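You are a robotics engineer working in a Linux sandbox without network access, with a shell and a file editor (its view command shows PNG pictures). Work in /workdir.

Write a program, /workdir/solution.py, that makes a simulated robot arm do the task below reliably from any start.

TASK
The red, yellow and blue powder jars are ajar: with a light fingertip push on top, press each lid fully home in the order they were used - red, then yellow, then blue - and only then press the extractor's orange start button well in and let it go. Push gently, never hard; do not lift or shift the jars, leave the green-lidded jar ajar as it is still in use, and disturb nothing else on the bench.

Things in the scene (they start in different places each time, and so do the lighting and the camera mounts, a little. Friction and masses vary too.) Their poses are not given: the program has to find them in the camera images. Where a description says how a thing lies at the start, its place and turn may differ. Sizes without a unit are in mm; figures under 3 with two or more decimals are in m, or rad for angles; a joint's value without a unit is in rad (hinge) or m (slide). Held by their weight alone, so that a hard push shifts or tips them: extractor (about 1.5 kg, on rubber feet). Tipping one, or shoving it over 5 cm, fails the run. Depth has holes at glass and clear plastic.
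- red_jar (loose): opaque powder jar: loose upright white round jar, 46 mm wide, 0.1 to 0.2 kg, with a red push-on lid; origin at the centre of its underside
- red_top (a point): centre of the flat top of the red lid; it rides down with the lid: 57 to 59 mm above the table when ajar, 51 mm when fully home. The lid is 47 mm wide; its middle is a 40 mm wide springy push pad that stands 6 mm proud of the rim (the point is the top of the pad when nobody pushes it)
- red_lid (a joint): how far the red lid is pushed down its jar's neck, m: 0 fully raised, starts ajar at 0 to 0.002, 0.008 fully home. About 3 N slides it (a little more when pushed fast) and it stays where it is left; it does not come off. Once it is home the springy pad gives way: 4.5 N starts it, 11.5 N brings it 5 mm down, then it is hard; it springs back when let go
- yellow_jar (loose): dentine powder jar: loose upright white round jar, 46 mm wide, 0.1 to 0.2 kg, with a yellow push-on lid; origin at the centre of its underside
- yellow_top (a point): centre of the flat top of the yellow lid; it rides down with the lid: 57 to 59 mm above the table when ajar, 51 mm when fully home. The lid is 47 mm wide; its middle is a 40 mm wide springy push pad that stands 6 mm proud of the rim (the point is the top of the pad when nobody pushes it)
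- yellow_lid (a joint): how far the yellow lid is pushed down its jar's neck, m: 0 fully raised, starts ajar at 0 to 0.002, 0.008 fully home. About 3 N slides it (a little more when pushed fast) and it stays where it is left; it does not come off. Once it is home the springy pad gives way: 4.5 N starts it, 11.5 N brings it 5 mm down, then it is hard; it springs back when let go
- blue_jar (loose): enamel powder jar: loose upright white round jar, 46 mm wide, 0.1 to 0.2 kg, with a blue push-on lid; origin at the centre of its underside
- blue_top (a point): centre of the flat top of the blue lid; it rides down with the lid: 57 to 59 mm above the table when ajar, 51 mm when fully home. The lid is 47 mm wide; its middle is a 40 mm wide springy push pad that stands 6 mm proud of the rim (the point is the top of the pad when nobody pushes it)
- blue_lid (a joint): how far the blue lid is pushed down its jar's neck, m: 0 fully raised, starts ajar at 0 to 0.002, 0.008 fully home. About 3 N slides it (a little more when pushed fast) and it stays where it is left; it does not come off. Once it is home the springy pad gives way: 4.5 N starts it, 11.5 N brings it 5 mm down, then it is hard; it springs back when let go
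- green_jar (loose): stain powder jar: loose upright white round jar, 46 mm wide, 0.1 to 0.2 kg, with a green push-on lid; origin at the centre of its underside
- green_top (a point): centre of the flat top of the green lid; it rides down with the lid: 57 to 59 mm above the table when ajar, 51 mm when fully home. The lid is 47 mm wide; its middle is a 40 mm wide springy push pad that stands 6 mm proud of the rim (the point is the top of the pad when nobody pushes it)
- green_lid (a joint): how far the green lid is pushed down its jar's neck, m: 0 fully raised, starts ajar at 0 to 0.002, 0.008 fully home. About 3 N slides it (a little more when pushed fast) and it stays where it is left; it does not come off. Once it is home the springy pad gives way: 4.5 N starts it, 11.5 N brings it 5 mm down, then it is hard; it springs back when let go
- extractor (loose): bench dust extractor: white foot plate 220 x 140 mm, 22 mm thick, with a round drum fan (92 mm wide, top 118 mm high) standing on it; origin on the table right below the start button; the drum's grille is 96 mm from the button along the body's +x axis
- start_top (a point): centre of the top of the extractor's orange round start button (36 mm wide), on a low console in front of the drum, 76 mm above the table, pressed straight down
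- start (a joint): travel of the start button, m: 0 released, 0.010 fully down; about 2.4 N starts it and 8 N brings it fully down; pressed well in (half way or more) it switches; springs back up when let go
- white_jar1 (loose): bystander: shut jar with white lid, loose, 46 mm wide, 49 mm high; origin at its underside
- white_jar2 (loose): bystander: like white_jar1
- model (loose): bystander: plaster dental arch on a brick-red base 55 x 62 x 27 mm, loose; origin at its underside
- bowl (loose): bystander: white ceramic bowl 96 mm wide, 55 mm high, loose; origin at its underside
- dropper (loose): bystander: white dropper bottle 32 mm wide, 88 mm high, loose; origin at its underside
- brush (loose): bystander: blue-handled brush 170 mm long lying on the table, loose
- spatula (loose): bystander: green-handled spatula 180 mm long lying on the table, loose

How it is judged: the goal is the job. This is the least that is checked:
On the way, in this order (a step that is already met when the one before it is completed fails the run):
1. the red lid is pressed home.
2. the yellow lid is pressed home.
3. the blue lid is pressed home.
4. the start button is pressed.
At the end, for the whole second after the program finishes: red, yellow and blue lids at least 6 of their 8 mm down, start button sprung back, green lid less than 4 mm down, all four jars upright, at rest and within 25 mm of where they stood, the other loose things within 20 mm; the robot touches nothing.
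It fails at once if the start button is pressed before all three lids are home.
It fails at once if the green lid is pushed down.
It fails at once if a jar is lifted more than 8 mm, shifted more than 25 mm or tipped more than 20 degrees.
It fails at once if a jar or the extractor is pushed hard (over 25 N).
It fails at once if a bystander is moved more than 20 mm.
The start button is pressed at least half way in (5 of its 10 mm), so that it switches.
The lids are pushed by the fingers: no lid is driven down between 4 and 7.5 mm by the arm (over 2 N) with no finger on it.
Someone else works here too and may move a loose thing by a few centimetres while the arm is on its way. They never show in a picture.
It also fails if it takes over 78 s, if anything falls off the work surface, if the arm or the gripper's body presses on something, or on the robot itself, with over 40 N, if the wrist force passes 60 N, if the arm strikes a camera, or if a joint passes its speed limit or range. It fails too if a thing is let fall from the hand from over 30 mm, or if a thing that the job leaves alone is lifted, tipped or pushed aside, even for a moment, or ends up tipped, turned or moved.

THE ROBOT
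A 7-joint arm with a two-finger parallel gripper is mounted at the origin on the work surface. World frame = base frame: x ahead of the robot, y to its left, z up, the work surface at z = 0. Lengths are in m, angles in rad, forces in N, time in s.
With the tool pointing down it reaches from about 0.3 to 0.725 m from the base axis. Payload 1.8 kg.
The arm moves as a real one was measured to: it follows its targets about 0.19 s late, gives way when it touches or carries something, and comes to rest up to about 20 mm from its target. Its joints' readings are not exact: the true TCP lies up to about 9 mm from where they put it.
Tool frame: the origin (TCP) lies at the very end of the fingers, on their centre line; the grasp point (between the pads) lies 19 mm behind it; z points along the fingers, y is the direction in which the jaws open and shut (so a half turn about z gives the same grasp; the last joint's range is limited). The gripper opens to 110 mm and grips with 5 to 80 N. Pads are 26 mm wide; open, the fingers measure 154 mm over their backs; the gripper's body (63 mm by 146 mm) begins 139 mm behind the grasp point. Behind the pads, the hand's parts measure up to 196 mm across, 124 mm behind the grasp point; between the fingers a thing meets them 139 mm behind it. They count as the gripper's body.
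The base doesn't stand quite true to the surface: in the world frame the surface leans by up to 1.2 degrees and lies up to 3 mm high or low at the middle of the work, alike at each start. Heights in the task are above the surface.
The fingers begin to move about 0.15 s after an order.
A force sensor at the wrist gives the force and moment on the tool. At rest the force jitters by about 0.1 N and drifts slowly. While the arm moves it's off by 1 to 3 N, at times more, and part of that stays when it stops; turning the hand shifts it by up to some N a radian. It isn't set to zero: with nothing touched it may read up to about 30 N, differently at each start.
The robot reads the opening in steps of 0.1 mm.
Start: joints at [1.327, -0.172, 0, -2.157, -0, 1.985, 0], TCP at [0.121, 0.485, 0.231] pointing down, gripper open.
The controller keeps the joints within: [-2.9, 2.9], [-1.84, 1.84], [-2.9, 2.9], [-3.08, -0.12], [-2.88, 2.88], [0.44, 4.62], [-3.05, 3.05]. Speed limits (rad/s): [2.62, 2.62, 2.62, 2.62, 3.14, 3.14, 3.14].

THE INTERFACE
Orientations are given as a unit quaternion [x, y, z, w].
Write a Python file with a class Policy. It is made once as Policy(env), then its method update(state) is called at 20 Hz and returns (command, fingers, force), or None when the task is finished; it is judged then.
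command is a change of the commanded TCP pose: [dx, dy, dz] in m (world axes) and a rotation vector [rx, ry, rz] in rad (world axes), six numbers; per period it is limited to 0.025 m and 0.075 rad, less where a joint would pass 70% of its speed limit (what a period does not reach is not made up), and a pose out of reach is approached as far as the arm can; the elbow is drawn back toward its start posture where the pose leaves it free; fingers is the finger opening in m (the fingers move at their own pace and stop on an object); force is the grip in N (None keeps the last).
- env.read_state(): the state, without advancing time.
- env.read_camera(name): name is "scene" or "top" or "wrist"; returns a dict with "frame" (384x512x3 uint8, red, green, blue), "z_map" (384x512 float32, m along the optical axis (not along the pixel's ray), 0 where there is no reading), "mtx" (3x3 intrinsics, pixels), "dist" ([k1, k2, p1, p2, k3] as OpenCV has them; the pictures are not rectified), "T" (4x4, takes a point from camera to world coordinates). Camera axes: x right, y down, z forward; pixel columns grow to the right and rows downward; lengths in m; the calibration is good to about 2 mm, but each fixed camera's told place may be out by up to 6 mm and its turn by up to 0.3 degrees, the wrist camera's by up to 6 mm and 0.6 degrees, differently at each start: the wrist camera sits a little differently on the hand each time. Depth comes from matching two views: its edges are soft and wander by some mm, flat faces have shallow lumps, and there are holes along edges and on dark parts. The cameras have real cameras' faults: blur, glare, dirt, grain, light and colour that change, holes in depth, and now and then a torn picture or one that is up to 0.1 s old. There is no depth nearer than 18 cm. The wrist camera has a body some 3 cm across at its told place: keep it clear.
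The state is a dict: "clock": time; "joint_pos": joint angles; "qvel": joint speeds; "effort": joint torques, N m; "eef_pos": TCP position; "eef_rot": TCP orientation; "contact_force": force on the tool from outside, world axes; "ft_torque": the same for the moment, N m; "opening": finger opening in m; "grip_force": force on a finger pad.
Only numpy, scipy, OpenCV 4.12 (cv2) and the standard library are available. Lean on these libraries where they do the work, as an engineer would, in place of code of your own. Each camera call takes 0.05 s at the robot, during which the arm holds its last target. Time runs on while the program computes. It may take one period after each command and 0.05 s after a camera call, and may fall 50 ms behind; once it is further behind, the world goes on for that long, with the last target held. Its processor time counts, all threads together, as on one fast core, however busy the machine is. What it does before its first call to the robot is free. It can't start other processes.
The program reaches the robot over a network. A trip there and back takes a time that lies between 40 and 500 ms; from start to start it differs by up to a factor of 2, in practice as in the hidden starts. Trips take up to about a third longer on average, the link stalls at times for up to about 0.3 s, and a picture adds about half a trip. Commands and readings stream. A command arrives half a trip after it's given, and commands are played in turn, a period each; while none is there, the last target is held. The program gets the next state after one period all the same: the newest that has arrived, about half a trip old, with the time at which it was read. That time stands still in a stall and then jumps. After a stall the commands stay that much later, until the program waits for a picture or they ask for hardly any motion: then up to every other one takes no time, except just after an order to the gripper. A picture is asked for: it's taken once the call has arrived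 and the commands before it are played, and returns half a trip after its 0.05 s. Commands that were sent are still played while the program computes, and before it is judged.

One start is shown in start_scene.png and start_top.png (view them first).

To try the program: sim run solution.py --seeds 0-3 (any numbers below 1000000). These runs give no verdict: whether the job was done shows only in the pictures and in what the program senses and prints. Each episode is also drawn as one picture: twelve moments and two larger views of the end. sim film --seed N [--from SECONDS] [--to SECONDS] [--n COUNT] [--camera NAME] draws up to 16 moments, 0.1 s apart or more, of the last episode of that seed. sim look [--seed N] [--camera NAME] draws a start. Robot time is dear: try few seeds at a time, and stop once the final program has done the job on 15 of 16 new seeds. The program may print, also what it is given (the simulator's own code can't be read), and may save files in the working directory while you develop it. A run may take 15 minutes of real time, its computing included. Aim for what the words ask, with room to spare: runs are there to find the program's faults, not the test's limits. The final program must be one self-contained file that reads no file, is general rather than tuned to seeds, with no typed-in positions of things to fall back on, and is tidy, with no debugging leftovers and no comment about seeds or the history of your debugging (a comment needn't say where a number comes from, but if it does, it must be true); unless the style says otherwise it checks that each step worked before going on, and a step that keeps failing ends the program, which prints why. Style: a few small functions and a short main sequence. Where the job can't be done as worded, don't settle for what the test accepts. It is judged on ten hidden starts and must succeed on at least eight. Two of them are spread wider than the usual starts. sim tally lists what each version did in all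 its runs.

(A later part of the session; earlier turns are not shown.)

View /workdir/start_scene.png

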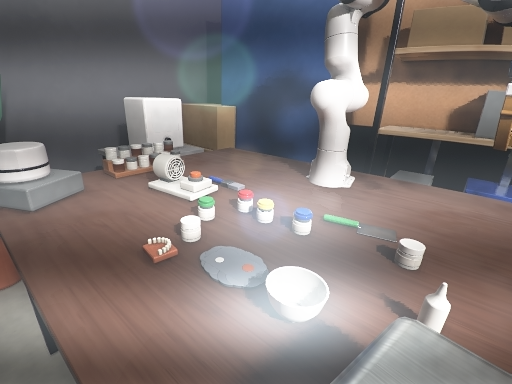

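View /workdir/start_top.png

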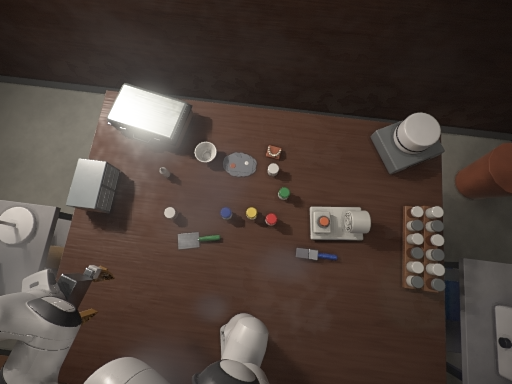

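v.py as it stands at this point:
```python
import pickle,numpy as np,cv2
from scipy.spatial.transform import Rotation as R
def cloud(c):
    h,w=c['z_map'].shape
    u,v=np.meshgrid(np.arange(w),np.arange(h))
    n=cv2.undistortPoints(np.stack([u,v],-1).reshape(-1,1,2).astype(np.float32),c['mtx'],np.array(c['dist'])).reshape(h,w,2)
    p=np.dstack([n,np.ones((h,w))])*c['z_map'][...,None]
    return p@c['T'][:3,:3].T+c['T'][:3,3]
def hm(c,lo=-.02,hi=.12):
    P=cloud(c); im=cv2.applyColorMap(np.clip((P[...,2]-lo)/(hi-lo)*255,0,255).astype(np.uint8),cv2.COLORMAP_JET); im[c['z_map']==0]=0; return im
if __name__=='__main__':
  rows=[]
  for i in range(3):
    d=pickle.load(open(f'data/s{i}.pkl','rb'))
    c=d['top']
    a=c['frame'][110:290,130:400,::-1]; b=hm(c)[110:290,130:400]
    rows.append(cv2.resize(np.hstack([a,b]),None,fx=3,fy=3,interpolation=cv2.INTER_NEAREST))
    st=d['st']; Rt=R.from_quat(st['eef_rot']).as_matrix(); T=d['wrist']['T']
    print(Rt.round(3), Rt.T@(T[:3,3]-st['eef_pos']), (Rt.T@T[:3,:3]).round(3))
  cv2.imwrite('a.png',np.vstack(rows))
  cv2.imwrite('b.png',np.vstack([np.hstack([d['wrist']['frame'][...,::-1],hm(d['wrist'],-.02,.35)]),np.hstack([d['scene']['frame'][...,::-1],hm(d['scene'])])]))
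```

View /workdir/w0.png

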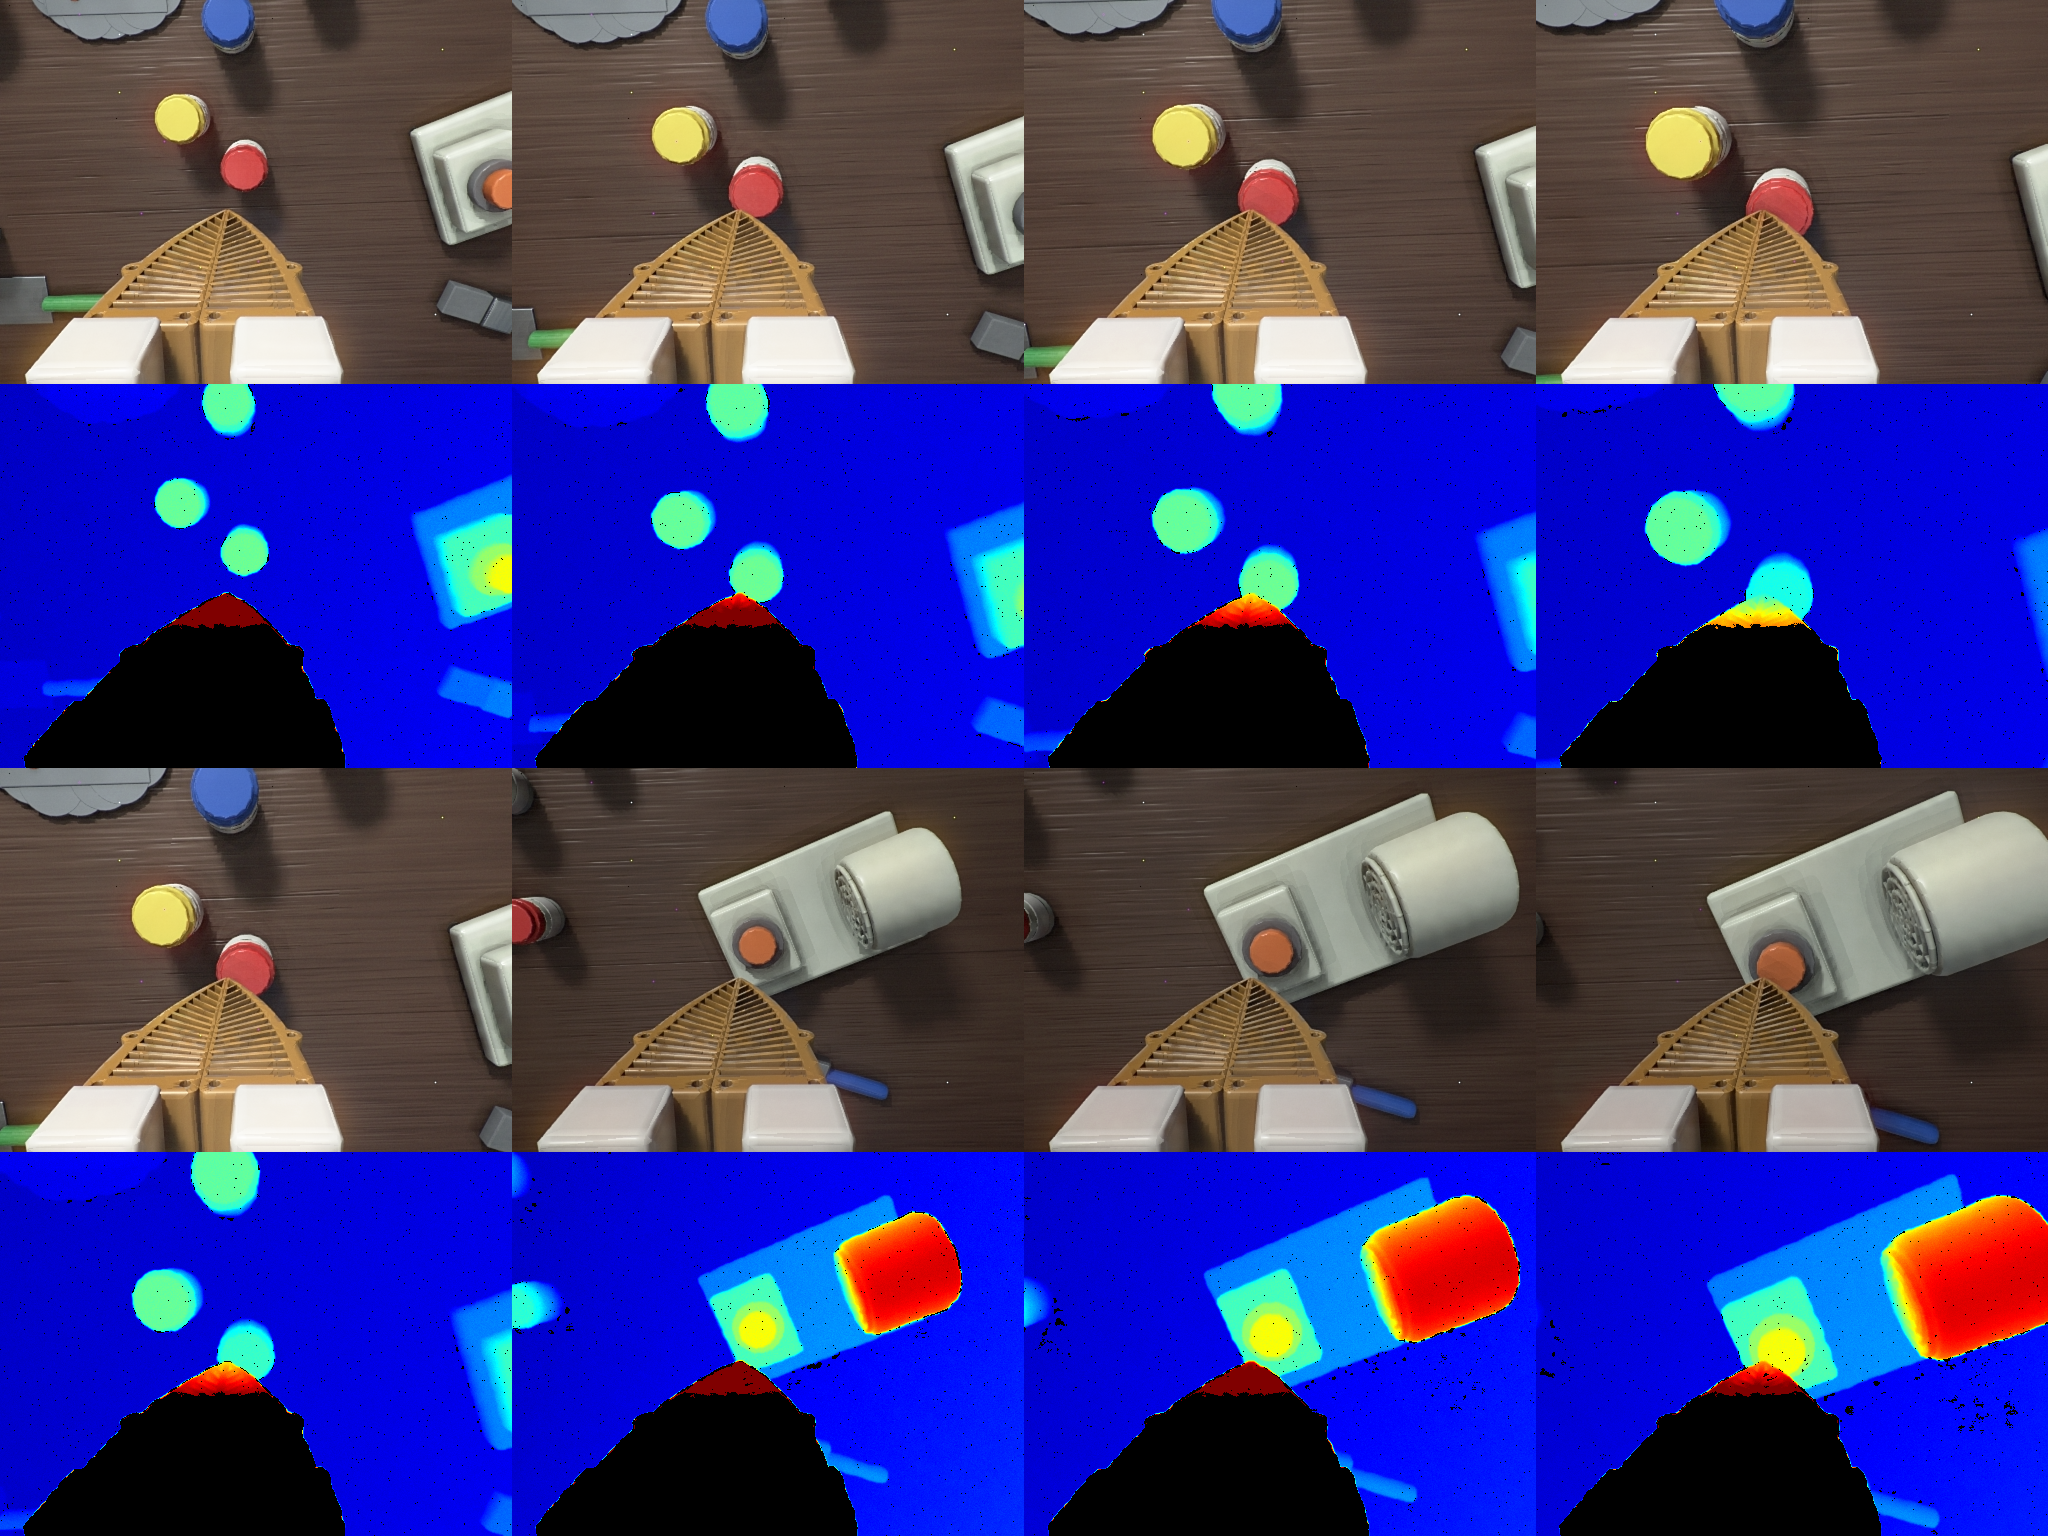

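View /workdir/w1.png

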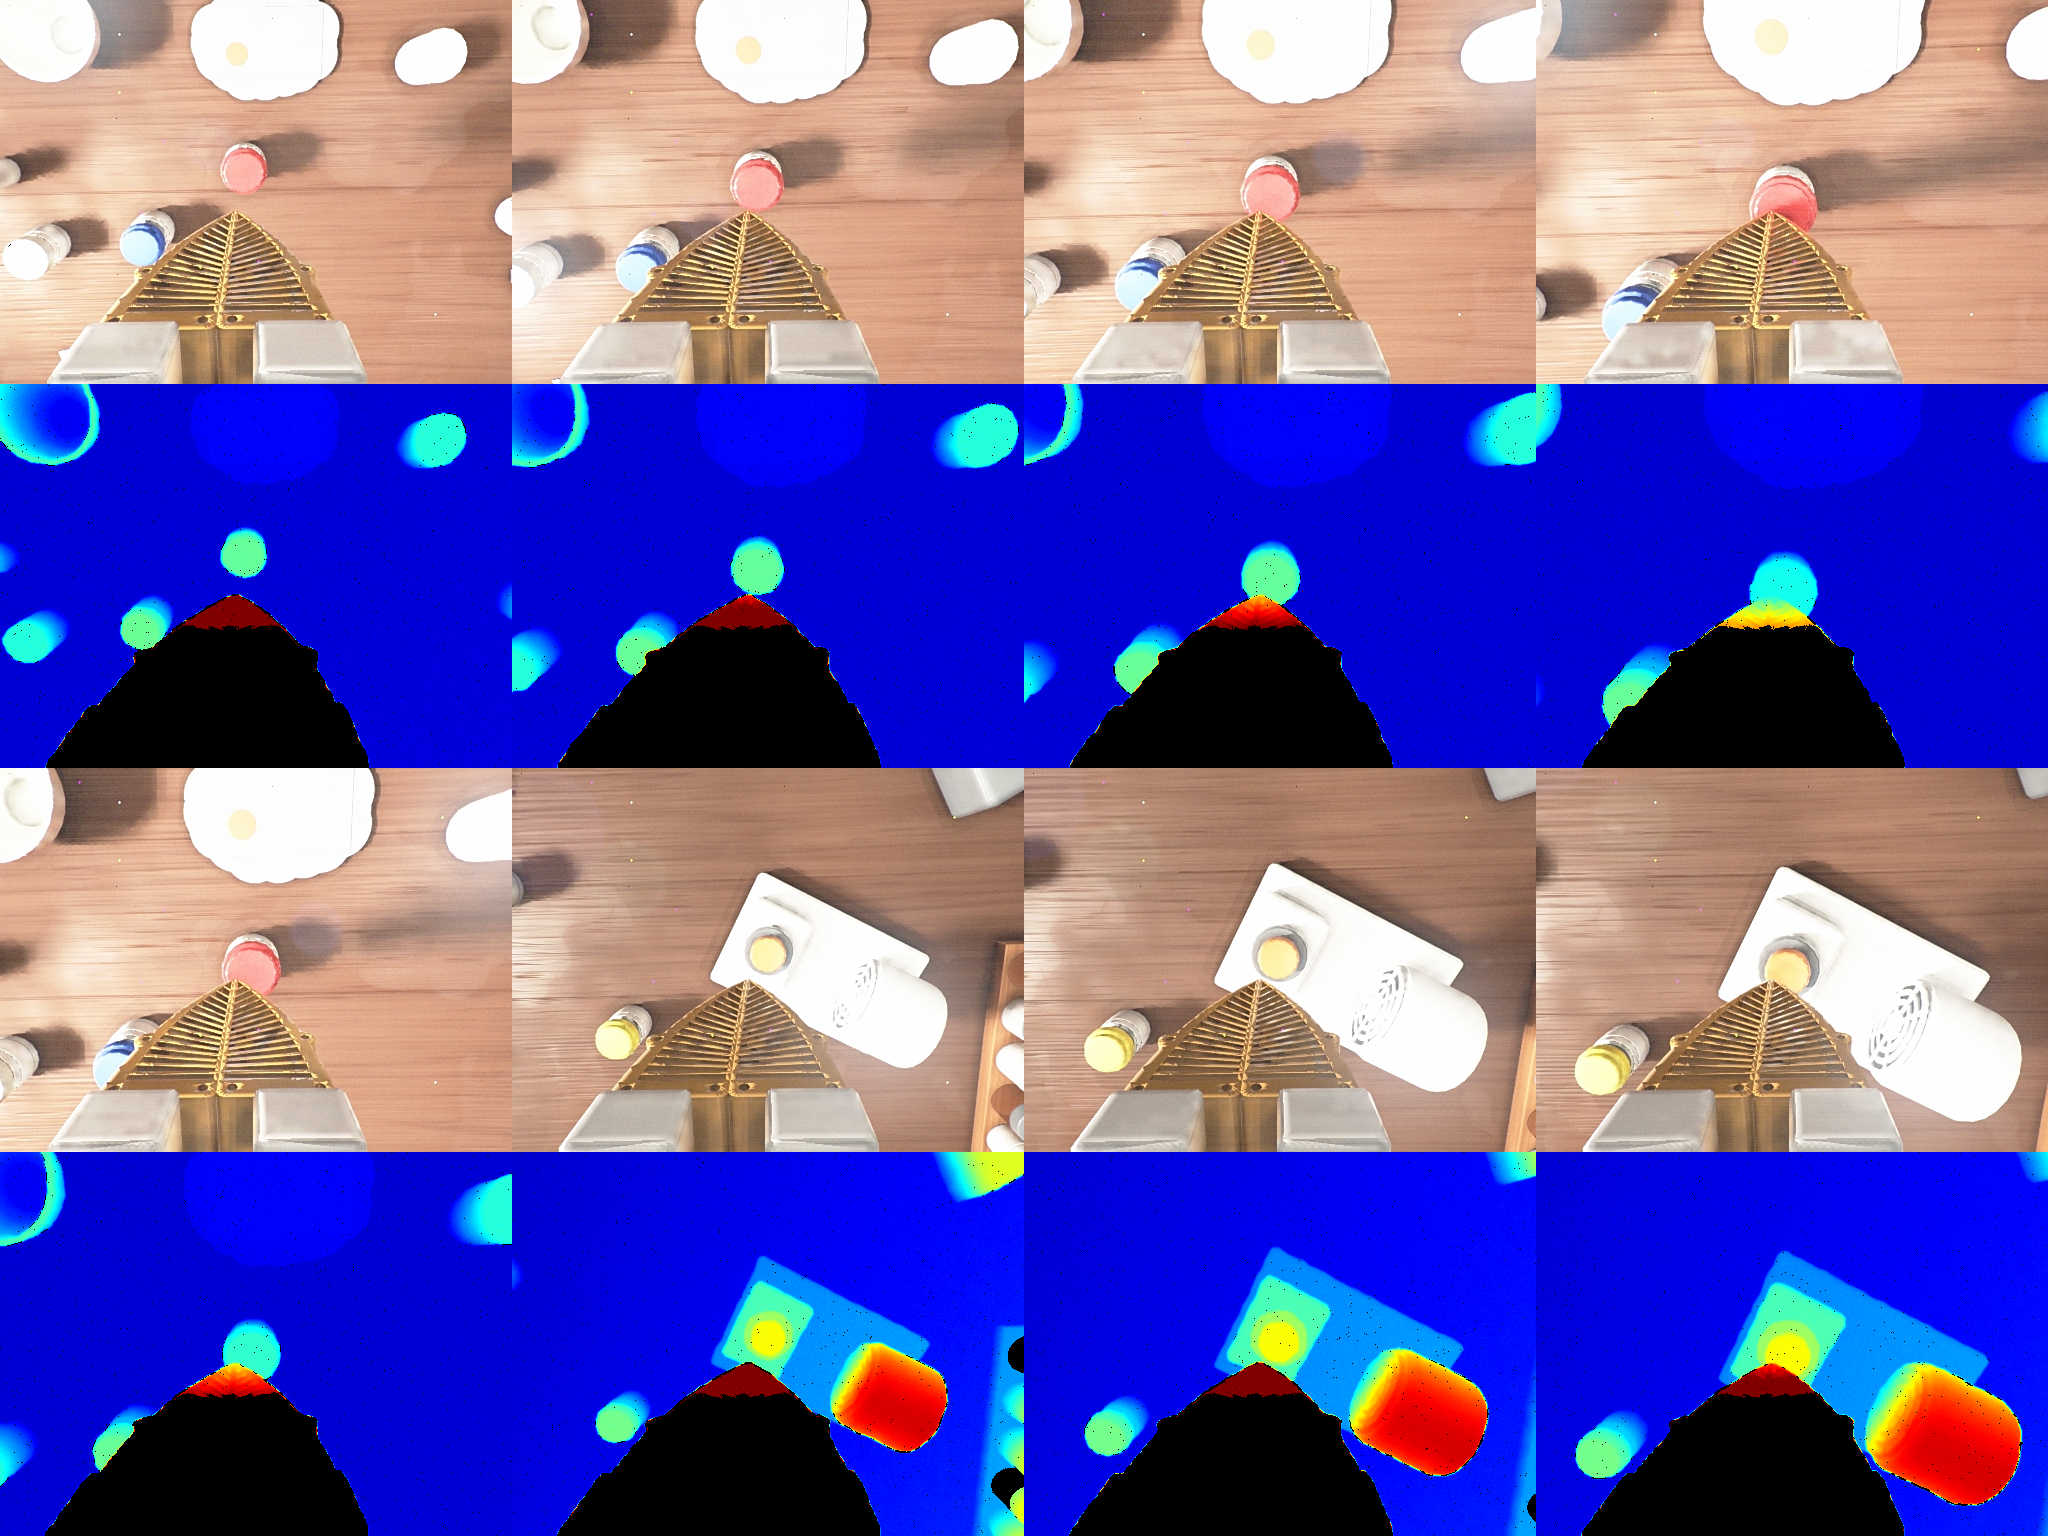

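```bash
cd /workdir; cat > v3.py <<'E'
from v import *
import glob
np.set_printoptions(suppress=True,linewidth=200)
def plane(P,ok):
    Q=P[ok&(abs(P[...,2])<.03)][::7]; A=np.c_[Q[:,:2],np.ones(len(Q))]; k=np.ones(len(Q),bool)
    for t in (.01,.005,.003,.002):
        c=np.linalg.lstsq(A[k],Q[k,2],rcond=None)[0]; k=abs(A@c-Q[:,2])<t
    return c
tiles=[]
for j,f in enumerate(sorted(glob.glob('data/p1_*'))):
    log,pics=pickle.load(open(f,'rb'))
    print(f)
    c=pics[0][1];P=cloud(c);print('top plane',plane(P,(c['z_map']>0)&(P[...,0]>.25)&(P[...,0]<.8)&(abs(P[...,1])<.5)))
    row=[]
    for k,(n,c,st) in enumerate(pics[2:]):
        P=cloud(c); ok=c['z_map']>0; pl=plane(P,ok); H=P[...,2]-P[...,:2]@pl[:2]-pl[2]
        Rt=R.from_quat(st['eef_rot']).as_matrix(); Q=(P-st['eef_pos'])@Rt
        h0=.076 if k>4 else .057 if k<3 else .051
        m=ok&(abs(H-h0)<.005)&(np.linalg.norm(P[...,:2]-st['eef_pos'][:2],axis=-1)<.04)
        print(k,'plane',pl.round(4),'tcp',(st['eef_pos']*1e3).round(1),'lid',(P[m].mean(0)*1e3).round(1),'H',np.percentile(H[m]*1e3,[10,50,90]).round(1),m.sum(), 'cam',(Rt.T@(c['T'][:3,3]-st['eef_pos'])*1e3).round(1))
        fm=ok&(Q[...,2]<.008)&(Q[...,2]>-.06)&(abs(Q[...,1])<.04)&(abs(Q[...,0])<.03)
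        if k in(0,5):
            for z0 in np.arange(-.05,.008,.005):
                q=Q[fm&(Q[...,2]>z0)&(Q[...,2]<z0+.005)]
                if len(q): print('    z',round(z0,3),len(q),'x',np.percentile(q[:,0]*1e3,[10,50,90]).round(1),'y',np.percentile(q[:,1]*1e3,[2,50,98]).round(1))
            vs,us=np.nonzero(fm); print('   apex',vs.min(),us[vs<=vs.min()+2].mean())
        if k in (0,2,4,7):
            im=cv2.applyColorMap(np.clip((H-.04)/.045*255,0,255).astype(np.uint8),cv2.COLORMAP_JET); im[~ok]=0
            row.append(cv2.resize(np.vstack([im[135:245,190:300],c['frame'][135:245,190:300,::-1]]),None,fx=4,fy=4,interpolation=0))
    tiles.append(np.hstack(row))
cv2.imwrite('a.png',np.vstack(tiles))
E
python3 v3.py
```

View /workdir/a.png

```text
data/p1_1.69.pkl
top plane [-0.01588048 -0.00266001  0.00111247]
0 plane [-0.0035 -0.0104  0.0053] tcp [494.3 -10.8 160.8] lid [513.  -17.   61.4] H [54.3 58.3 59.3] 1502 cam [  82.9   15.6 -220.7]
    z -0.05 306 x [ 9.2 10.3 11.2] y [-27.9  -3.9  19.6]
    z -0.045 276 x [ 8.9 10.2 11.3] y [-26.5  -3.9  23. ]
    z -0.04 236 x [ 8.5 10.2 11.4] y [-26.2  -2.4  25.1]
    z -0.035 227 x [ 8.8 10.2 11.3] y [-23.5  -2.5  15. ]
    z -0.03 154 x [ 8.6 10.4 11.1] y [-23.   -5.   11.7]
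    z -0.025 140 x [ 8.6 10.4 11.2] y [-18.9  -3.6  11. ]
    z -0.02 125 x [ 8.6 10.4 11.1] y [-23.   -4.4   9.9]
    z -0.015 57 x [ 8.6 10.4 11.3] y [-20.6  -4.9  16.5]
    z -0.01 63 x [ 6.5  9.9 11.3] y [-27.1  -3.9  16.9]
    z -0.005 16 x [-2.8  8.4 11.1] y [-15.3  -2.6  31. ]
    z -0.0 15 x [-22.4   3.1   9.1] y [-29.1  -1.9  37.2]
    z 0.005 6 x [3.1 5.  8.2] y [-17.4  -4.1   6. ]
   apex 210 226.47826086956522
1 plane [-0.0036 -0.0102  0.0052] tcp [505.2 -10.  111.9] lid [514.  -17.3  61.2] H [53.8 58.4 59.4] 1885 cam [  82.9   15.6 -220.7]
2 plane [-0.0032 -0.0102  0.0049] tcp [502.4  -8.9  83.1] lid [516.1 -17.9  61.1] H [53.4 58.3 59.4] 2093 cam [  82.9   15.6 -220.7]
3 plane [-0.0033 -0.01    0.0048] tcp [502.6  -8.8  48.7] lid [516.1 -17.9  50.7] H [46.2 46.9 48.7] 1435 cam [  82.9   15.6 -220.7]
4 plane [-0.0031 -0.0109  0.0049] tcp [510.2  -8.5  84.3] lid [518.5 -18.3  54.1] H [48.9 50.9 51.9] 1619 cam [  82.9   15.6 -220.7]
5 plane [-0.0077 -0.0191  0.0051] tcp [ 473.3 -257.   174.4] lid [ 486.2 -264.5   82.4] H [74.4 76.2 77.2] 1029 cam [  82.9   15.6 -220.7]
    z -0.05 305 x [ 9.4 10.4 11.3] y [-26.8  -4.3  20.8]
    z -0.045 269 x [ 9.2 10.4 11.3] y [-27.6  -4.5  17.9]
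    z -0.04 213 x [ 8.9 10.5 11.5] y [-29.6  -3.7  16.9]
    z -0.035 215 x [ 8.8 10.1 11.3] y [-23.4  -3.   22.4]
    z -0.03 162 x [ 8.3 10.3 11.3] y [-25.6  -6.2  12.8]
    z -0.025 132 x [ 8.6 10.3 11.3] y [-30.7  -4.   10.6]
    z -0.02 128 x [ 8.2 10.2 11. ] y [-19.5  -3.1  15.6]
    z -0.015 59 x [ 6.3 10.4 11.2] y [-23.5  -3.4  18.4]
    z -0.01 60 x [ 7.2  9.8 11.1] y [-23.5  -3.5   7.4]
    z -0.005 18 x [ 0.9  9.4 11.1] y [-14.8  -2.5  19.9]
    z -0.0 8 x [-1.8  7.1  8.9] y [-36.3  -5.5   6.2]
    z 0.005 4 x [7.3 7.9 8.3] y [-7.1 -3.7 -1.8]
   apex 210 227.1304347826087
6 plane [-0.0073 -0.0182  0.0051] tcp [ 470.2 -255.   129.7] lid [ 486.6 -264.4   82.4] H [74.6 76.3 77.2] 1447 cam [  82.9   15.6 -220.7]
7 plane [-0.0071 -0.018   0.005 ] tcp [ 473.9 -256.    97.9] lid [ 488.1 -264.9   82.4] H [74.8 76.3 77.3] 1561 cam [  82.9   15.6 -220.7]
data/p1_5.80.pkl
top plane [-0.0163059  -0.00678838  0.01227128]
0 plane [-0.0011 -0.0011  0.0037] tcp [556.3 138.4 165.3] lid [572.8 134.   60.5] H [54.5 58.  59.1] 1415 cam [  82.8   15.7 -220.7]
    z -0.05 306 x [ 8.5  9.6 10.5] y [-22.    1.   27.1]
    z -0.045 301 x [ 8.1  9.5 10.4] y [-20.9   2.5  24. ]
    z -0.04 218 x [ 8.3  9.7 10.4] y [-17.4   1.7  22.8]
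    z -0.035 223 x [ 8.1  9.6 10.6] y [-16.8   0.8  21.6]
    z -0.03 165 x [ 7.8  9.6 10.5] y [-17.8   2.2  28.3]
    z -0.025 122 x [ 7.9  9.6 10.5] y [-13.4   2.9  24.6]
    z -0.02 117 x [ 7.9  9.5 10.5] y [-11.7   2.1  13.2]
    z -0.015 62 x [ 7.   9.5 10.4] y [-19.3   1.2  30.9]
    z -0.01 54 x [ 7.5  9.5 10.3] y [-6.8  2.6 12.8]
    z -0.005 15 x [-2.   8.2  9.3] y [-25.3   2.5  23.5]
    z -0.0 11 x [2.8 6.6 8. ] y [-10.6   3.7  13.2]
    z 0.005 3 x [-7.9  4.   4.6] y [-31.9  -5.1   8.6]
   apex 212 234.36363636363637
1 plane [-0.0008 -0.0004  0.0034] tcp [560.5 140.8 119.1] lid [573.1 133.7  60.3] H [53.8 58.1 59.1] 1851 cam [  82.9   15.6 -220.7]
2 plane [-0.0005 -0.0002  0.0031] tcp [560.  142.   89.3] lid [574.5 133.2  60.3] H [53.6 58.1 59.1] 2095 cam [  82.9   15.6 -220.7]
3 plane [-0.0006 -0.0001  0.0028] tcp [559.7 143.5  47. ] lid [575.1 132.9  49.8] H [46.2 46.9 48.1] 1536 cam [  82.9   15.6 -220.7]
4 plane [ 0.0006 -0.0007  0.0025] tcp [567.6 145.7  81.2] lid [577.1 132.8  53.3] H [49.1 50.7 51.7] 1675 cam [  82.9   15.6 -220.7]
5 plane [-0.0073 -0.0149  0.0062] tcp [ 600.2 -348.2  187.7] lid [ 602.8 -364.    83.1] H [74.5 76.2 77.2] 940 cam [  82.8   15.7 -220.7]
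    z -0.05 321 x [ 8.4  9.5 10.4] y [-25.5   1.8  26.8]
    z -0.045 289 x [ 8.1  9.3 10.3] y [-20.    2.4  24.1]
    z -0.04 227 x [ 8.3  9.5 10.3] y [-22.1   2.1  21.4]
    z -0.035 223 x [ 8.2  9.5 10.5] y [-17.    1.8  18.9]
    z -0.03 159 x [ 8.   9.6 10.5] y [-17.4   2.   23.4]
    z -0.025 117 x [ 7.2  9.6 10.5] y [-21.8   1.8  21.9]
    z -0.02 119 x [ 7.5  9.4 10.2] y [-19.1   1.6  25.3]
    z -0.015 60 x [ 5.9  9.4 10.2] y [-21.6   1.7  25.5]
    z -0.01 53 x [7.6 9.1 9.9] y [-14.4   3.4  12.6]
    z -0.005 13 x [-1.7  8.3  9.3] y [-7.3  1.9 27.2]
    z -0.0 9 x [-4.   4.2  7.9] y [-22.8   3.5  21.9]
    z 0.005 7 x [0.3 4.8 6.2] y [-6.6  6.2 19. ]
   apex 212 235.66666666666666
6 plane [-0.0069 -0.0143  0.0061] tcp [ 594.5 -350.3  142.7] lid [ 602.8 -363.7   83.1] H [74.5 76.2 77.1] 1273 cam [  82.9   15.6 -220.8]
7 plane [-0.0068 -0.0141  0.0061] tcp [ 597.5 -351.9  112.2] lid [ 605.7 -364.7   83.2] H [74.7 76.3 77.3] 1297 cam [  82.9   15.6 -220.7]
```

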